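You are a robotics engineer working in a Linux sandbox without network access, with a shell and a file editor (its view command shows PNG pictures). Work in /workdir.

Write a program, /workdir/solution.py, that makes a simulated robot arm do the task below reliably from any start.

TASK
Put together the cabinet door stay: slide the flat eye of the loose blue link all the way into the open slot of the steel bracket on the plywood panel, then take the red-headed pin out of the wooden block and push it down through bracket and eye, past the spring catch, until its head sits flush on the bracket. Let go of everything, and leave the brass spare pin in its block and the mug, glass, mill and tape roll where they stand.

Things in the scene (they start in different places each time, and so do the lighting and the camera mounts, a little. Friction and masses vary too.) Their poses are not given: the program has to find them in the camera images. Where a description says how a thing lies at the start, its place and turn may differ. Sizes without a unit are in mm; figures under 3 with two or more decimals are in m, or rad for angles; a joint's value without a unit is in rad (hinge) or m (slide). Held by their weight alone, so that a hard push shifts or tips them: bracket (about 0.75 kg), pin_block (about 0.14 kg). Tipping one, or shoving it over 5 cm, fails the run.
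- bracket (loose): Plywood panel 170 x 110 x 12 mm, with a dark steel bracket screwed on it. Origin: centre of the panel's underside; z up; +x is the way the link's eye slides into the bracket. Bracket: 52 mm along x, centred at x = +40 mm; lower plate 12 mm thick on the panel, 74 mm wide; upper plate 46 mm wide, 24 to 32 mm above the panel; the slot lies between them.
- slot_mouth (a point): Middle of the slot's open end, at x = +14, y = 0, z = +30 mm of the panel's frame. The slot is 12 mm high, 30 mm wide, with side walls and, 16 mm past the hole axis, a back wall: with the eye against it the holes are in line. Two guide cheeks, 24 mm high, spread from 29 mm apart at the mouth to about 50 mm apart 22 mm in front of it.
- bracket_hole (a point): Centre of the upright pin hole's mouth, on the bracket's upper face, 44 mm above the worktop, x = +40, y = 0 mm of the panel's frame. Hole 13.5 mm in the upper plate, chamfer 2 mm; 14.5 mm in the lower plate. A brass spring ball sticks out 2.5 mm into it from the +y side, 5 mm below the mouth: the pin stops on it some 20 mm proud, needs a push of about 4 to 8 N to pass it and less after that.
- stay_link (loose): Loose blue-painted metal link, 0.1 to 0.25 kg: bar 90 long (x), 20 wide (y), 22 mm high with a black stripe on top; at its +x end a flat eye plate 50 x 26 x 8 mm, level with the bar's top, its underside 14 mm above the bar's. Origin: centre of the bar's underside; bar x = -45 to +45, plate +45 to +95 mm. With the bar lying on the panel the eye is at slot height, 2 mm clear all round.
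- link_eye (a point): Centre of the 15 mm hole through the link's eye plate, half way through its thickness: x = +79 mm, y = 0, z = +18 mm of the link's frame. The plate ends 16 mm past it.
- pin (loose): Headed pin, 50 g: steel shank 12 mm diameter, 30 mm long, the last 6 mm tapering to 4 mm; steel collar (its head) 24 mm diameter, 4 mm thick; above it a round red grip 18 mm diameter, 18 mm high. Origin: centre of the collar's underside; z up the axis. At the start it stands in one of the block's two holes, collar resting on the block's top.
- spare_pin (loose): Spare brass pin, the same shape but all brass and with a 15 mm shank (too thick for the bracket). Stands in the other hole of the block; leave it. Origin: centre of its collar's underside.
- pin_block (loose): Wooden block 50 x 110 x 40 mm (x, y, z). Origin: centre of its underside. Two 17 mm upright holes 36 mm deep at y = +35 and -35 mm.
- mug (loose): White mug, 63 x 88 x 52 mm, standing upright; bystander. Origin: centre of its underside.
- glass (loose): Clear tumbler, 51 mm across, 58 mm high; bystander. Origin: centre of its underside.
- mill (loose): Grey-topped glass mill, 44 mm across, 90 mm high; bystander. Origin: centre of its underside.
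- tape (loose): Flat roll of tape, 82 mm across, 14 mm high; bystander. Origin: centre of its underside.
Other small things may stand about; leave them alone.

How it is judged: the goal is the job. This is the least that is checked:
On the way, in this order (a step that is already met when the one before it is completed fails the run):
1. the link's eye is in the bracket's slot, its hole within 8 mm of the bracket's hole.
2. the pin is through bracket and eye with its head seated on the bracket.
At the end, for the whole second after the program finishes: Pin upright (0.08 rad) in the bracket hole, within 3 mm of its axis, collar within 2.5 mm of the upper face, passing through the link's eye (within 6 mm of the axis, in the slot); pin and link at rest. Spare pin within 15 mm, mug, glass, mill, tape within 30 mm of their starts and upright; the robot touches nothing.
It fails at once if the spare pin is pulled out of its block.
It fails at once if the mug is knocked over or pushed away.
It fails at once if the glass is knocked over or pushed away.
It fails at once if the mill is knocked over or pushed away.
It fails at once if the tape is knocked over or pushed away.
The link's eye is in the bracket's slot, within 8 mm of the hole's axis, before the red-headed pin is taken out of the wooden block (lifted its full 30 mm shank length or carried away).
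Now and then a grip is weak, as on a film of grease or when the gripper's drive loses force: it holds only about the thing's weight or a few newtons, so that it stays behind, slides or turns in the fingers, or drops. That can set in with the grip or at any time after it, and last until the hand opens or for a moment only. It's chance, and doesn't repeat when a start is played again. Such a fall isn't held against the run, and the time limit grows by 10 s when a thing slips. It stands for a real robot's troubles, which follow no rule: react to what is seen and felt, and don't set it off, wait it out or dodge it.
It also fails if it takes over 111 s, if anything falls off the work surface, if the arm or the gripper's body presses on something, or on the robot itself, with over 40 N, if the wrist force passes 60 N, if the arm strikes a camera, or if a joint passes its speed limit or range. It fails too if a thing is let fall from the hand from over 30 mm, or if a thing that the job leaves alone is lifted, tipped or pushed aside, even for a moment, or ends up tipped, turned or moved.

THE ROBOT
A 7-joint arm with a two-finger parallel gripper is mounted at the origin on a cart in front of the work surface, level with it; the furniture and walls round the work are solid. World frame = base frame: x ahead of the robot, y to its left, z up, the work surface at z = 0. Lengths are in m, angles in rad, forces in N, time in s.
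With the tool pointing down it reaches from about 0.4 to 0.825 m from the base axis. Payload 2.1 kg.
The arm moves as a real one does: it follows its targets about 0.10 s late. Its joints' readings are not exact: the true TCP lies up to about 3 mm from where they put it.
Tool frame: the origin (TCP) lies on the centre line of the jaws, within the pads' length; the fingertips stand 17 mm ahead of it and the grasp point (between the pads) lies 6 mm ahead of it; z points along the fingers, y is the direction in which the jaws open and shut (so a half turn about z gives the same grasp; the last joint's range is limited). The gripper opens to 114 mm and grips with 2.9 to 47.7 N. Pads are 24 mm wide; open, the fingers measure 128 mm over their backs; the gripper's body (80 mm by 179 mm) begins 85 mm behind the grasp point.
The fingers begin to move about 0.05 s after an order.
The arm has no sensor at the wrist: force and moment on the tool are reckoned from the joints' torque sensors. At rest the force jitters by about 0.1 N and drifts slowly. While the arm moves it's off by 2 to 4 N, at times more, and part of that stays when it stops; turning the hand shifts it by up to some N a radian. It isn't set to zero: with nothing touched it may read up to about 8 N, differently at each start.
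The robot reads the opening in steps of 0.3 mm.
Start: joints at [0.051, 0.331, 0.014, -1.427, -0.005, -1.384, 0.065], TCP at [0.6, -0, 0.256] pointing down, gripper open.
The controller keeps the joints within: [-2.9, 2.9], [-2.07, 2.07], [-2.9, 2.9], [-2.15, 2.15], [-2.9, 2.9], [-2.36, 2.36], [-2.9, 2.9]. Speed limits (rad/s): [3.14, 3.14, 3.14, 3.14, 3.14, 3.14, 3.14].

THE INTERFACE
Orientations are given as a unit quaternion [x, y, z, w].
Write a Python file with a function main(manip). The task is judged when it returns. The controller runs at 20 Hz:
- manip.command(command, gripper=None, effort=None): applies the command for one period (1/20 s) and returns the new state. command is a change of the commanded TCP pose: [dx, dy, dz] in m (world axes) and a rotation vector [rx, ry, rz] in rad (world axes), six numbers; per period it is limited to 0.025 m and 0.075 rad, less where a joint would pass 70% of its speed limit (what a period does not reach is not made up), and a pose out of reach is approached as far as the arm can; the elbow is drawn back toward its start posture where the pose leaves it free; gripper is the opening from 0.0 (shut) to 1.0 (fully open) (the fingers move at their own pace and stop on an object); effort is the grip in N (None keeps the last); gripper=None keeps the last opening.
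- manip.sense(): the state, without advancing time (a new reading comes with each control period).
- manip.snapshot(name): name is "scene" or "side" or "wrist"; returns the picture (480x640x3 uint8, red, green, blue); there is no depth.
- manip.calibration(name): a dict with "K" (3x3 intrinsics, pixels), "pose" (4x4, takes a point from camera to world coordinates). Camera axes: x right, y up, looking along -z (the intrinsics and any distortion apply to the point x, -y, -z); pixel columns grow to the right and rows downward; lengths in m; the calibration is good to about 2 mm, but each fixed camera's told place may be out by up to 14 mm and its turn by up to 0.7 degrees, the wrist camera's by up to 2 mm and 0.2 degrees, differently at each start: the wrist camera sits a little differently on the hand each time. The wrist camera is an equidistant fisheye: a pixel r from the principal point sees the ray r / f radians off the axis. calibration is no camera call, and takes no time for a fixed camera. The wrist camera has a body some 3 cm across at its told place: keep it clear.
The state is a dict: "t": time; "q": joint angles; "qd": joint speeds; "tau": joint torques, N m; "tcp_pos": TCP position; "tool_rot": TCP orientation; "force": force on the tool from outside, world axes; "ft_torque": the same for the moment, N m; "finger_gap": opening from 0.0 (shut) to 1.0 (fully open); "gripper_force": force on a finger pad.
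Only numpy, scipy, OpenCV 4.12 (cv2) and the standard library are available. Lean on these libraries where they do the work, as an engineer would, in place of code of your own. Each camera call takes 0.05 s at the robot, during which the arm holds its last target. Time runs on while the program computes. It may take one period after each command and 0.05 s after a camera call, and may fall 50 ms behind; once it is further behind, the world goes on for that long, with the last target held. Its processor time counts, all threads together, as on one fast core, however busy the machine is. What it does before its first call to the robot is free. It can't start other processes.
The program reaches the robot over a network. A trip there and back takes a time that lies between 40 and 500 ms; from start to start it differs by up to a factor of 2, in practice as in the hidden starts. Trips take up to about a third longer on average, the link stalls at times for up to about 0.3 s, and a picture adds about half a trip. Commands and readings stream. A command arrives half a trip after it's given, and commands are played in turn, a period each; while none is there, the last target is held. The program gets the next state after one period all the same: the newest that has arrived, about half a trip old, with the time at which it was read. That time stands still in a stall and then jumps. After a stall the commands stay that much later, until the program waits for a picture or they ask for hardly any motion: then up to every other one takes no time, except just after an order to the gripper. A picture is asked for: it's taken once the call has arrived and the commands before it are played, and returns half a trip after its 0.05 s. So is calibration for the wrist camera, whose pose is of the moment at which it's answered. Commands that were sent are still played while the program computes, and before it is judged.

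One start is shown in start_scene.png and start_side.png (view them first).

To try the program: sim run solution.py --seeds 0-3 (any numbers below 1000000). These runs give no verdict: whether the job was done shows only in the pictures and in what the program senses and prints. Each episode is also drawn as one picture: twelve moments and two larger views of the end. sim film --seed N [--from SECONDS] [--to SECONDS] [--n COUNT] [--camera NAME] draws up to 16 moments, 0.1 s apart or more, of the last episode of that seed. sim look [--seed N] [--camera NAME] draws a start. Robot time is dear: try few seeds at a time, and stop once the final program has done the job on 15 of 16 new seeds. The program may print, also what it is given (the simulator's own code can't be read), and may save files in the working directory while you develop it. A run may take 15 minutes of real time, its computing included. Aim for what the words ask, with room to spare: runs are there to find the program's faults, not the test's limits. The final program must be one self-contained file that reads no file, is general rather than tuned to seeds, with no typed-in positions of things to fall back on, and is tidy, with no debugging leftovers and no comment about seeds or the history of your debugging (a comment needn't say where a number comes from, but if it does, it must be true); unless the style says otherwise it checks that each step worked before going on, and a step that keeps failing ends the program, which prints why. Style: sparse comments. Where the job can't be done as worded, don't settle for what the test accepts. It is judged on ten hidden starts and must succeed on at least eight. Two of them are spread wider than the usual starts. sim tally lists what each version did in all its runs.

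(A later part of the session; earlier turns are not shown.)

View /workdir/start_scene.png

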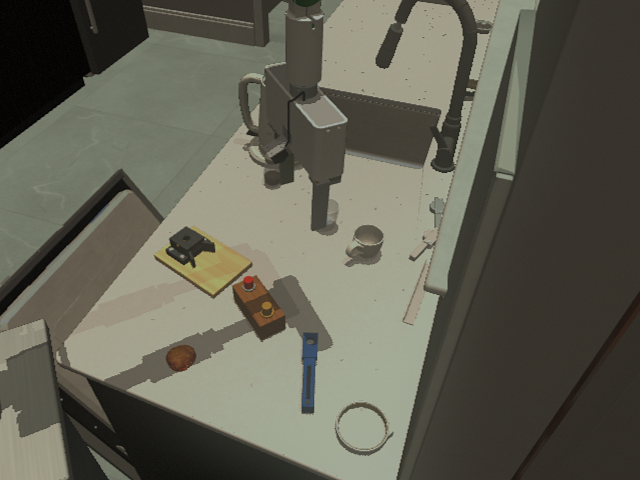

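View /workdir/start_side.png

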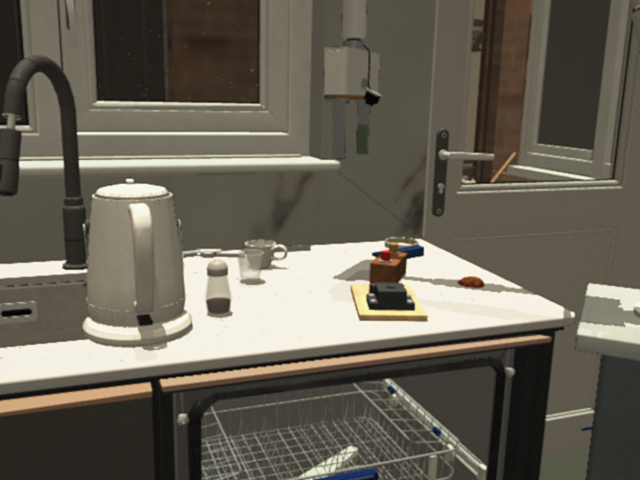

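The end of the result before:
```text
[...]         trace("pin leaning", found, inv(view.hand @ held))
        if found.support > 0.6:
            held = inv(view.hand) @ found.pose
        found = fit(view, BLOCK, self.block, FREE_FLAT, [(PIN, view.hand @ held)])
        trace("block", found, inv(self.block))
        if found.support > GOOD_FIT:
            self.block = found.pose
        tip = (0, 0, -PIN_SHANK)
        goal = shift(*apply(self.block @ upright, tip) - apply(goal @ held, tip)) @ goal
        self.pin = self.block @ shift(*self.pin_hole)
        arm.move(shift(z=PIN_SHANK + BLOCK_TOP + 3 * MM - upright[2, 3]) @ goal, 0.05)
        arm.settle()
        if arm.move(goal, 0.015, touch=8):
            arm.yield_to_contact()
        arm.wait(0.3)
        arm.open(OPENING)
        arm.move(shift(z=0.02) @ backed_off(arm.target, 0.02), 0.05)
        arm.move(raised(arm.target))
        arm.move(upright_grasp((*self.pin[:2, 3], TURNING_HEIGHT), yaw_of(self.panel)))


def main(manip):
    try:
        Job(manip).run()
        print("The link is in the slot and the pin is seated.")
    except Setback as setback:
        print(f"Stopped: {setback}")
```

```bash
cd /workdir; ls -t dev/rec | head; ls -t pics | head; sim tally | tail -30; cat dev/rec.py; cat dev/hook_misc.py; cat dev/rect.py
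```

View /workdir/pics/film_24_36.png

View /workdir/pics/film_24_43.png

```text
112521_4678.pkl
112413_1199.pkl
112329_0139.pkl
101028_1876.pkl
100939_2739.pkl
100927_7162.pkl
100228_2739.pkl
100202_9868.pkl
100143_1876.pkl
100138_7162.pkl
film_24_69.png
film_24_43.png
film_24_36.png
film_24_1.png
film_20_65.png
film_20_26.png
film_20_17.png
part_3_26.png
film_17_65.png
film_17_26.png
version 1, dev/probe.py: 1 runs, on seeds 1; peak wrist force 1 N, highest fall 0 mm, largest shift of a thing to be left alone 0 mm
version 2, dev/run.py: 1 runs, on seeds 3; peak wrist force 10 N, highest fall 0 mm, largest shift of a thing to be left alone 0 mm
version 3, dev/run.py: 1 runs, on seeds 1; peak wrist force 2 N, highest fall 0 mm, largest shift of a thing to be left alone 1 mm
version 4, dev/run.py: 4 runs, on seeds 1,10,19,33; peak wrist force 16 N, highest fall 19 mm, largest shift of a thing to be left alone 21 mm
version 5, dev/run.py: 3 runs, on seeds 5,10,33; peak wrist force 12 N, highest fall 48 mm, largest shift of a thing to be left alone 0 mm
version 6, dev/run.py: 3 runs, on seeds 5,10,33; peak wrist force 18 N, highest fall 48 mm, largest shift of a thing to be left alone 1 mm
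version 7, dev/run.py: 4 runs, on seeds 12,17,26,65; peak wrist force 15 N, highest fall 44 mm, largest shift of a thing to be left alone 3 mm
version 8, dev/run.py: 3 runs, on seeds 17,26,65; peak wrist force 19 N, highest fall 53 mm, largest shift of a thing to be left alone 2 mm
version 9, dev/run.py: 4 runs, on seeds 1,36,43,69; peak wrist force 60 N, highest fall 46 mm, largest shift of a thing to be left alone 0 mm
The program as it stands hasn't run.


# ---- development recorder
import pickle as _pk, os as _os, time as _time, traceback as _tb
np.set_printoptions(precision=4, suppress=True, linewidth=170)
class _Rec:
    def __init__(s, m): s.m=m; s.log=[]; s.shots=[]; s.cals=[]
    def command(s, c, gripper=None, effort=None):
        st=s.m.command(c, gripper, effort); s.log.append((np.array(c), gripper, effort, st)); return st
    def sense(s): return s.m.sense()
    def snapshot(s, n):
        im=s.m.snapshot(n); s.shots.append((n, im, s.m.sense(), len(s.log))); return im
    def calibration(s, n):
        c=s.m.calibration(n); s.cals.append((n, c, s.m.sense())); return c
_main=main
def main(manip):
    r=_Rec(manip); _R[0]=r
    try: _main(r)
    except Exception: print(_tb.format_exc())
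    finally:
        tag='%s_%04d'%(_time.strftime('%H%M%S'), int(abs(r.cals[0][1]["pose"][0,3])*1e6)%10000)
        print('END t=%.1f rec'%r.sense()['t'], tag)
        _pk.dump((r.log,r.shots,r.cals), open('/workdir/dev/rec/%s.pkl'%tag,'wb'))

# ---- development: drop the pin on the way, force a turn on the worktop, then drop it into the hole
_travel=Arm.travel; _step=Arm.step; _plan=Job.plan_pin_lift; _press=Job.press_pin; _h={'n':None,'pin':0,'plan':0,'press':0}
def travel(self,goal,height=0.10,speed=0.35):
    if speed==0.25 and _h['pin']<1 and self.scene['pose'][0,3]*1e6%10000//1 % 2 == _PAR: _h['pin']+=1; _h['n']=16
    _travel(self,goal,height,speed)
def step(self,target=None,**g):
    if _h['n'] is not None:
        _h['n']-=1
        if _h['n']==0: g=dict(gripper=(self.gap+0.003)/STROKE); print('   FORCED DROP')
        if _h['n']==-3: g=dict(gripper=0.0); _h['n']=None
    return _step(self,target,**g)
def plan(self,pin):
    _h['plan']+=1
    return None if _h['plan']==1 else _plan(self,pin)
def press(self,held,doubt):
    if _h['press']<1 and not _h['pin']: _h['press']+=1; _h['n']=1; self.arm.wait(1.5)
    _press(self,held,doubt)
_PAR=0
Arm.travel=travel; Arm.step=step; Job.plan_pin_lift=plan; Job.press_pin=press
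import cv2,numpy as np
from mont import mont
Kw=np.array([[382.2416,0,316.043],[0,382.2416,238.2314],[0,0,1]])
Tw=np.array([[0.0004,0.9684,0.2496,0.6706],[-1,0.0016,-0.0046,-0.0052],[-0.0049,-0.2496,0.9683,0.4124],[0,0,0,1]])
Ks=np.array([[534.4063,0,313.9265],[0,534.4063,240.6639],[0,0,1]])
Ts=np.array([[0.887,0.3233,-0.3298,0.3347],[-0.4618,0.6172,-0.6371,-0.6041],[-0.0024,0.7173,0.6967,0.766],[0,0,0,1]])
Kd=np.array([[666.834,0,313.8878],[0,666.834,246.8104],[0,0,1]])
Td=np.array([[-0.9199,0.0909,-0.3815,0.1206],[-0.3922,-0.2248,0.892,1.2147],[-0.0047,0.9701,0.2425,0.3705],[0,0,0,1]])
def proj(P,K,T,fish):
    c=(P-T[:3,3])@T[:3,:3]*[1,-1,-1]
    if fish:
        r=np.hypot(c[...,0],c[...,1]); s=np.arctan2(r,c[...,2])/r
    else: s=1/c[...,2]
    return c[...,:2]*s[...,None]*K[0,0]+K[:2,2]
def ortho(im,K,T,fish,z=0):
    x=np.arange(1.0,0.25,-0.001);y=np.arange(0.5,-0.5,-0.001)
    X,Y=np.meshgrid(x,y,indexing='ij')
    uv=proj(np.dstack([X,Y,X*0+z]),K,T,fish).astype(np.float32)
    o=cv2.remap(im,uv,None,cv2.INTER_LINEAR)
    for i in range(0,750,100): cv2.line(o,(0,i),(999,i),(0,255,0)); cv2.putText(o,'%.1f'%(1-i/1000),(0,i+12),0,0.5,(0,255,255))
    for i in range(0,1000,100): cv2.line(o,(i,0),(i,999),(0,255,0)); cv2.putText(o,'%.1f'%(.5-i/1000),(i,745),0,0.5,(0,255,255))
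    return o
if __name__=='__main__':
    cv2.imwrite('a.png',mont([ortho(cv2.imread('looks/wrist_1.png'),Kw,Tw,1),ortho(cv2.imread('looks/scene_1.png'),Ks,Ts,0)],2))
    cv2.imwrite('b.png',mont([cv2.imread(f'looks/wrist_{k}.png')[y:y+160,x:x+200] for k,x,y in ((1,40,70),(3,130,150),(4,100,120),(10,160,90),(1,290,50),(1,420,190))],3,3))
```

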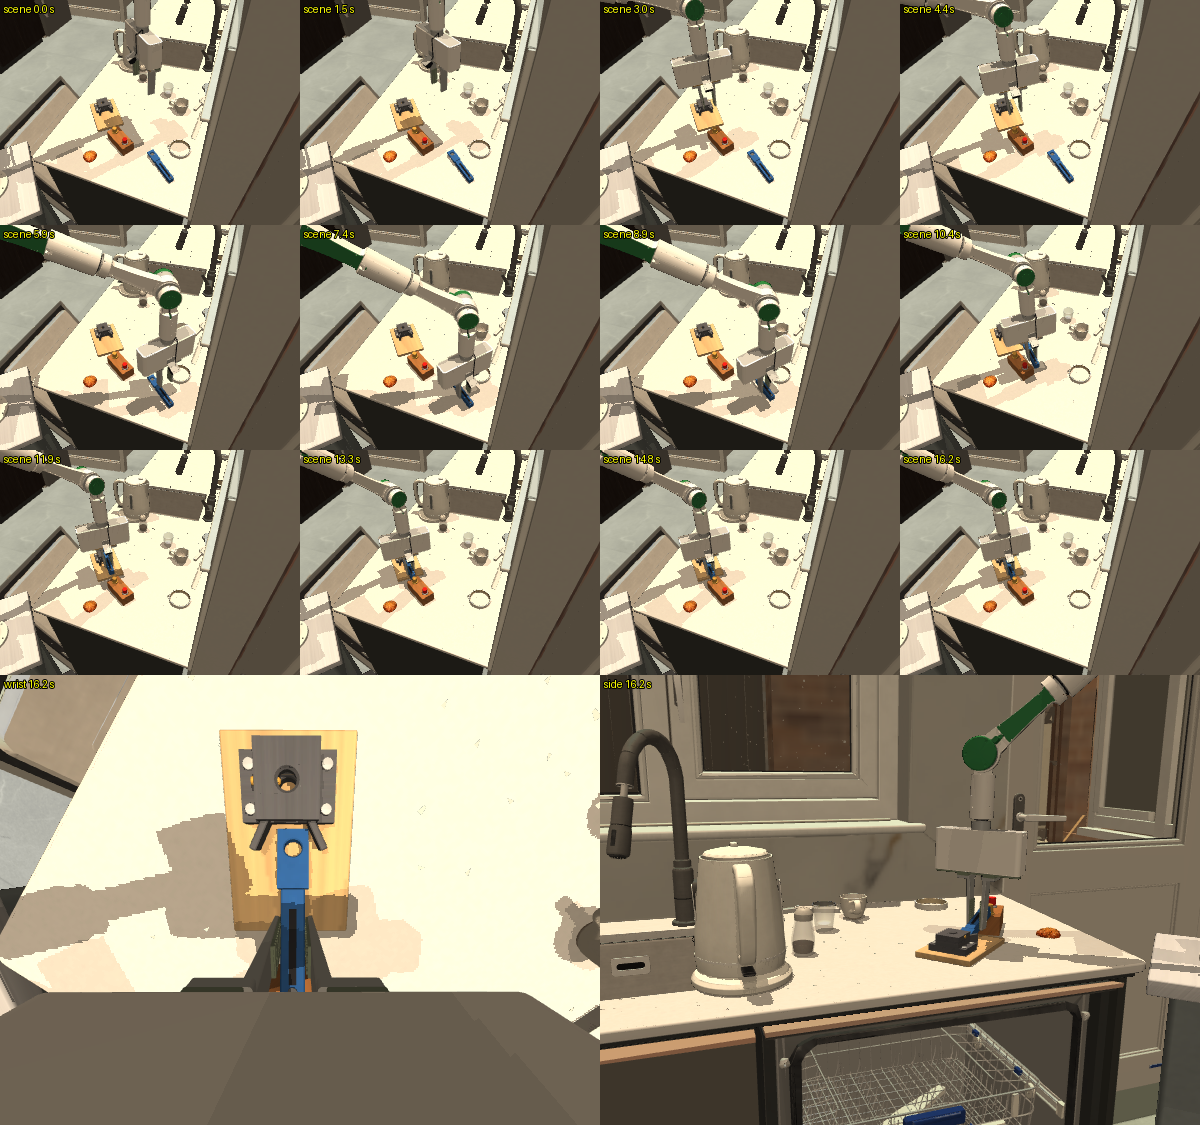

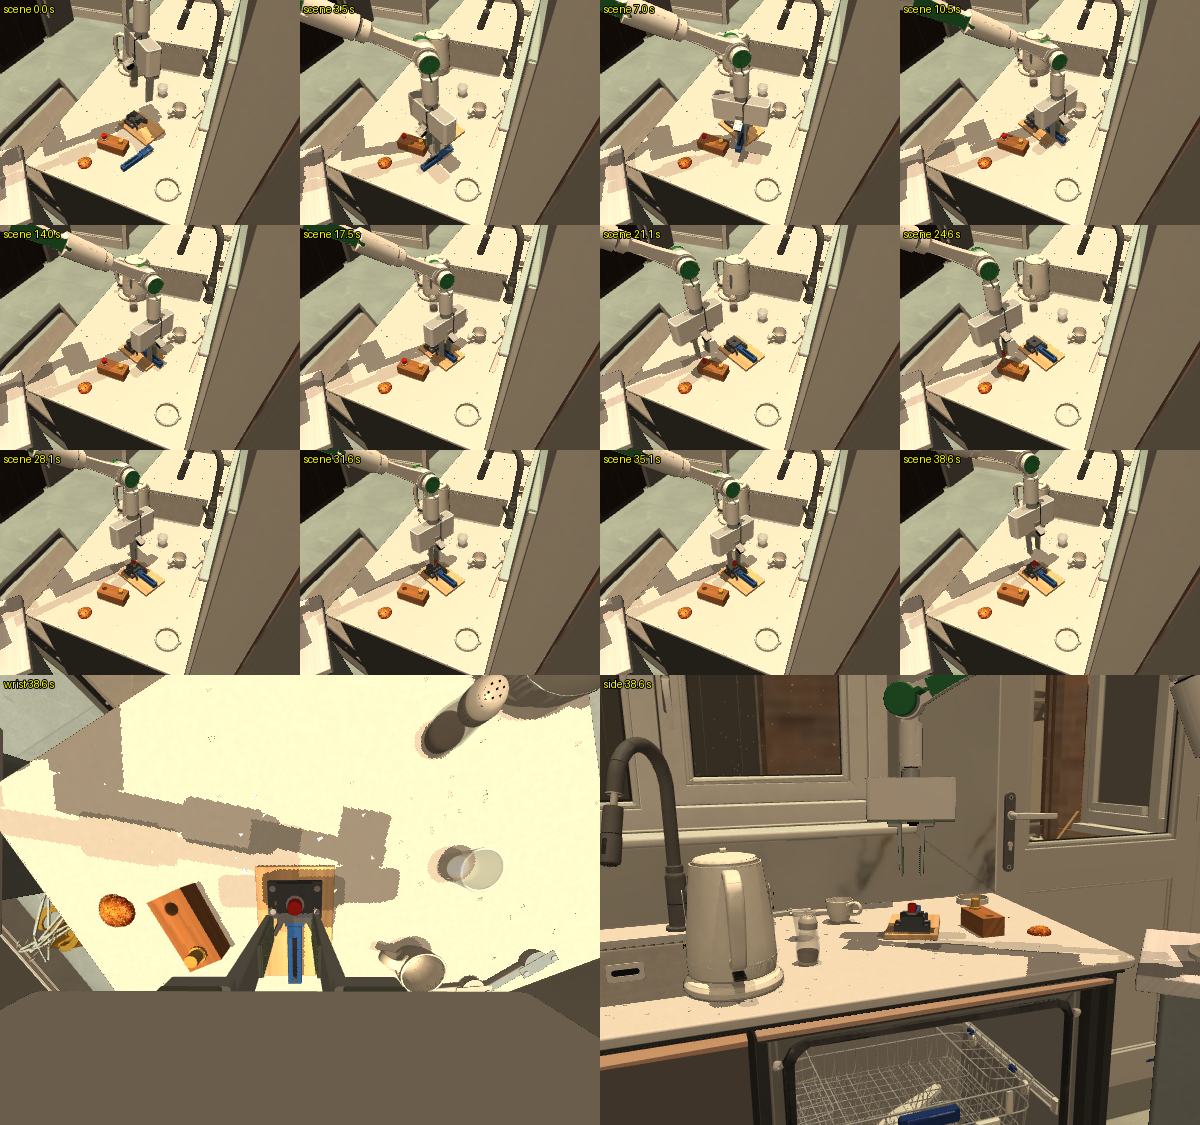

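```bash
cd /workdir/dev; cat > /tmp/f.py <<'E'
import pickle,glob,numpy as np
for f in sorted(glob.glob('rec/*')):
    log,shots,cals=pickle.load(open(f,'rb'))
    if not log: continue
    F=np.array([l[3]['force'] for l in log]); z=np.array([l[3]['tcp_pos'][2] for l in log])
    S=np.array([s[2]['force'] for s in shots])
    print(f,len(log),'first',F[0].round(1),'max at shots',np.linalg.norm(S,axis=1).max().round(1),'z range',S[:,2].min().round(1),S[:,2].max().round(1),'free max',np.linalg.norm(F[z>0.08],axis=1).max().round(1))
E
python3 /tmp/f.py; cat ed.py; ls
```

```text
rec/091436_3440.pkl 620 first [0.7 0.8 2.3] max at shots 10.9 z range -3.8 10.0 free max 5.9
rec/092113_3440.pkl 399 first [-0.3 -3.2 -0.8] max at shots 7.2 z range -1.6 1.1 free max 8.8
rec/092849_7207.pkl 799 first [0.4 0.5 2. ] max at shots 5.2 z range -1.1 4.5 free max 6.0
rec/092851_7839.pkl 857 first [-1.5 -3.3  4. ] max at shots 8.1 z range -0.1 6.4 free max 7.9
rec/092853_4678.pkl 784 first [-0.3 -3.2 -0.8] max at shots 8.6 z range -3.6 2.5 free max 11.3
rec/092906_1775.pkl 1036 first [1.5 4.  2. ] max at shots 5.6 z range -2.0 3.4 free max 8.1
rec/093538_5766.pkl 687 first [-0.3 -2.3 -0.6] max at shots 9.4 z range -2.3 3.1 free max 10.5
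rec/093541_7207.pkl 730 first [0.4 0.5 2. ] max at shots 5.0 z range -1.7 4.3 free max 6.4
rec/093545_1775.pkl 783 first [1.5 4.  2. ] max at shots 6.7 z range -0.3 4.8 free max 8.8
rec/095535_5766.pkl 1160 first [-0.3 -2.3 -0.6] max at shots 13.8 z range -6.2 3.4 free max 15.1
rec/095544_1775.pkl 1300 first [1.5 4.  2. ] max at shots 6.7 z range -1.1 4.2 free max 8.2
rec/095613_7207.pkl 1461 first [0.4 0.5 2. ] max at shots 5.9 z range -1.4 5.4 free max 7.4
rec/100138_7162.pkl 1264 first [ 2.7 -0.6 -1.9] max at shots 8.8 z range -3.7 0.8 free max 9.6
rec/100143_1876.pkl 1200 first [ 0.7 -0.2  0.1] max at shots 4.3 z range -4.3 0.4 free max 6.3
rec/100202_9868.pkl 1465 first [ 1.   2.4 -1.4] max at shots 6.3 z range -3.8 3.8 free max 9.5
rec/100228_2739.pkl 1564 first [-0.6  3.3 -1.2] max at shots 7.7 z range -3.7 1.7 free max 8.2
rec/100927_7162.pkl 847 first [ 2.7 -0.6 -1.9] max at shots 7.5 z range -5.4 5.3 free max 6.8
rec/100939_2739.pkl 903 first [-0.6  3.3 -1.2] max at shots 5.7 z range -4.4 3.9 free max 7.0
rec/101028_1876.pkl 1372 first [ 0.7 -0.2  0.1] max at shots 4.5 z range -4.5 1.1 free max 6.0
rec/112329_0139.pkl 644 first [ 2.4  1.8 -0.7] max at shots 4.1 z range -3.3 2.8 free max 5.3
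rec/112413_1199.pkl 845 first [-5.7 -0.4  1.5] max at shots 10.2 z range -1.8 7.4 free max 12.7
rec/112521_4678.pkl 1800 first [-0.3 -2.6 -0.9] max at shots 12.3 z range -6.6 0.5 free max 15.6
class Ed:
    def __init__(s,f): s.f=f; s.s=open(f).read()
    def sub(s,a,b):
        assert s.s.count(a)==1,(s.s.count(a),a); s.s=s.s.replace(a,b)
    def between(s,a,b,new):
        i=s.s.index(a); j=s.s.index(b,i); s.s=s.s[:i]+new+s.s[j:]
    def save(s): open(s.f,'w').write(s.s)
a.png
b.png
build.sh
dbg.py
ed.py
exp1.py
exp2.py
feat.py
hook_link.py
hook_misc.py
hook_pin.py
kin.py
lg.py
lib.py
looks
mont.py
p1_vision.py
p2_arm.py
p3_job.py
plot.py
probe.py
qd.py
rec
rec.py
rect.py
run.py
shots.py
sol.py
t1.py
t10.py
t11.py
t12.py
t13.py
t14.py
t15.py
t2.py
t3.py
t4.py
t5.py
t6.py
t7.py
t8.py
t9.py
tr.py
```

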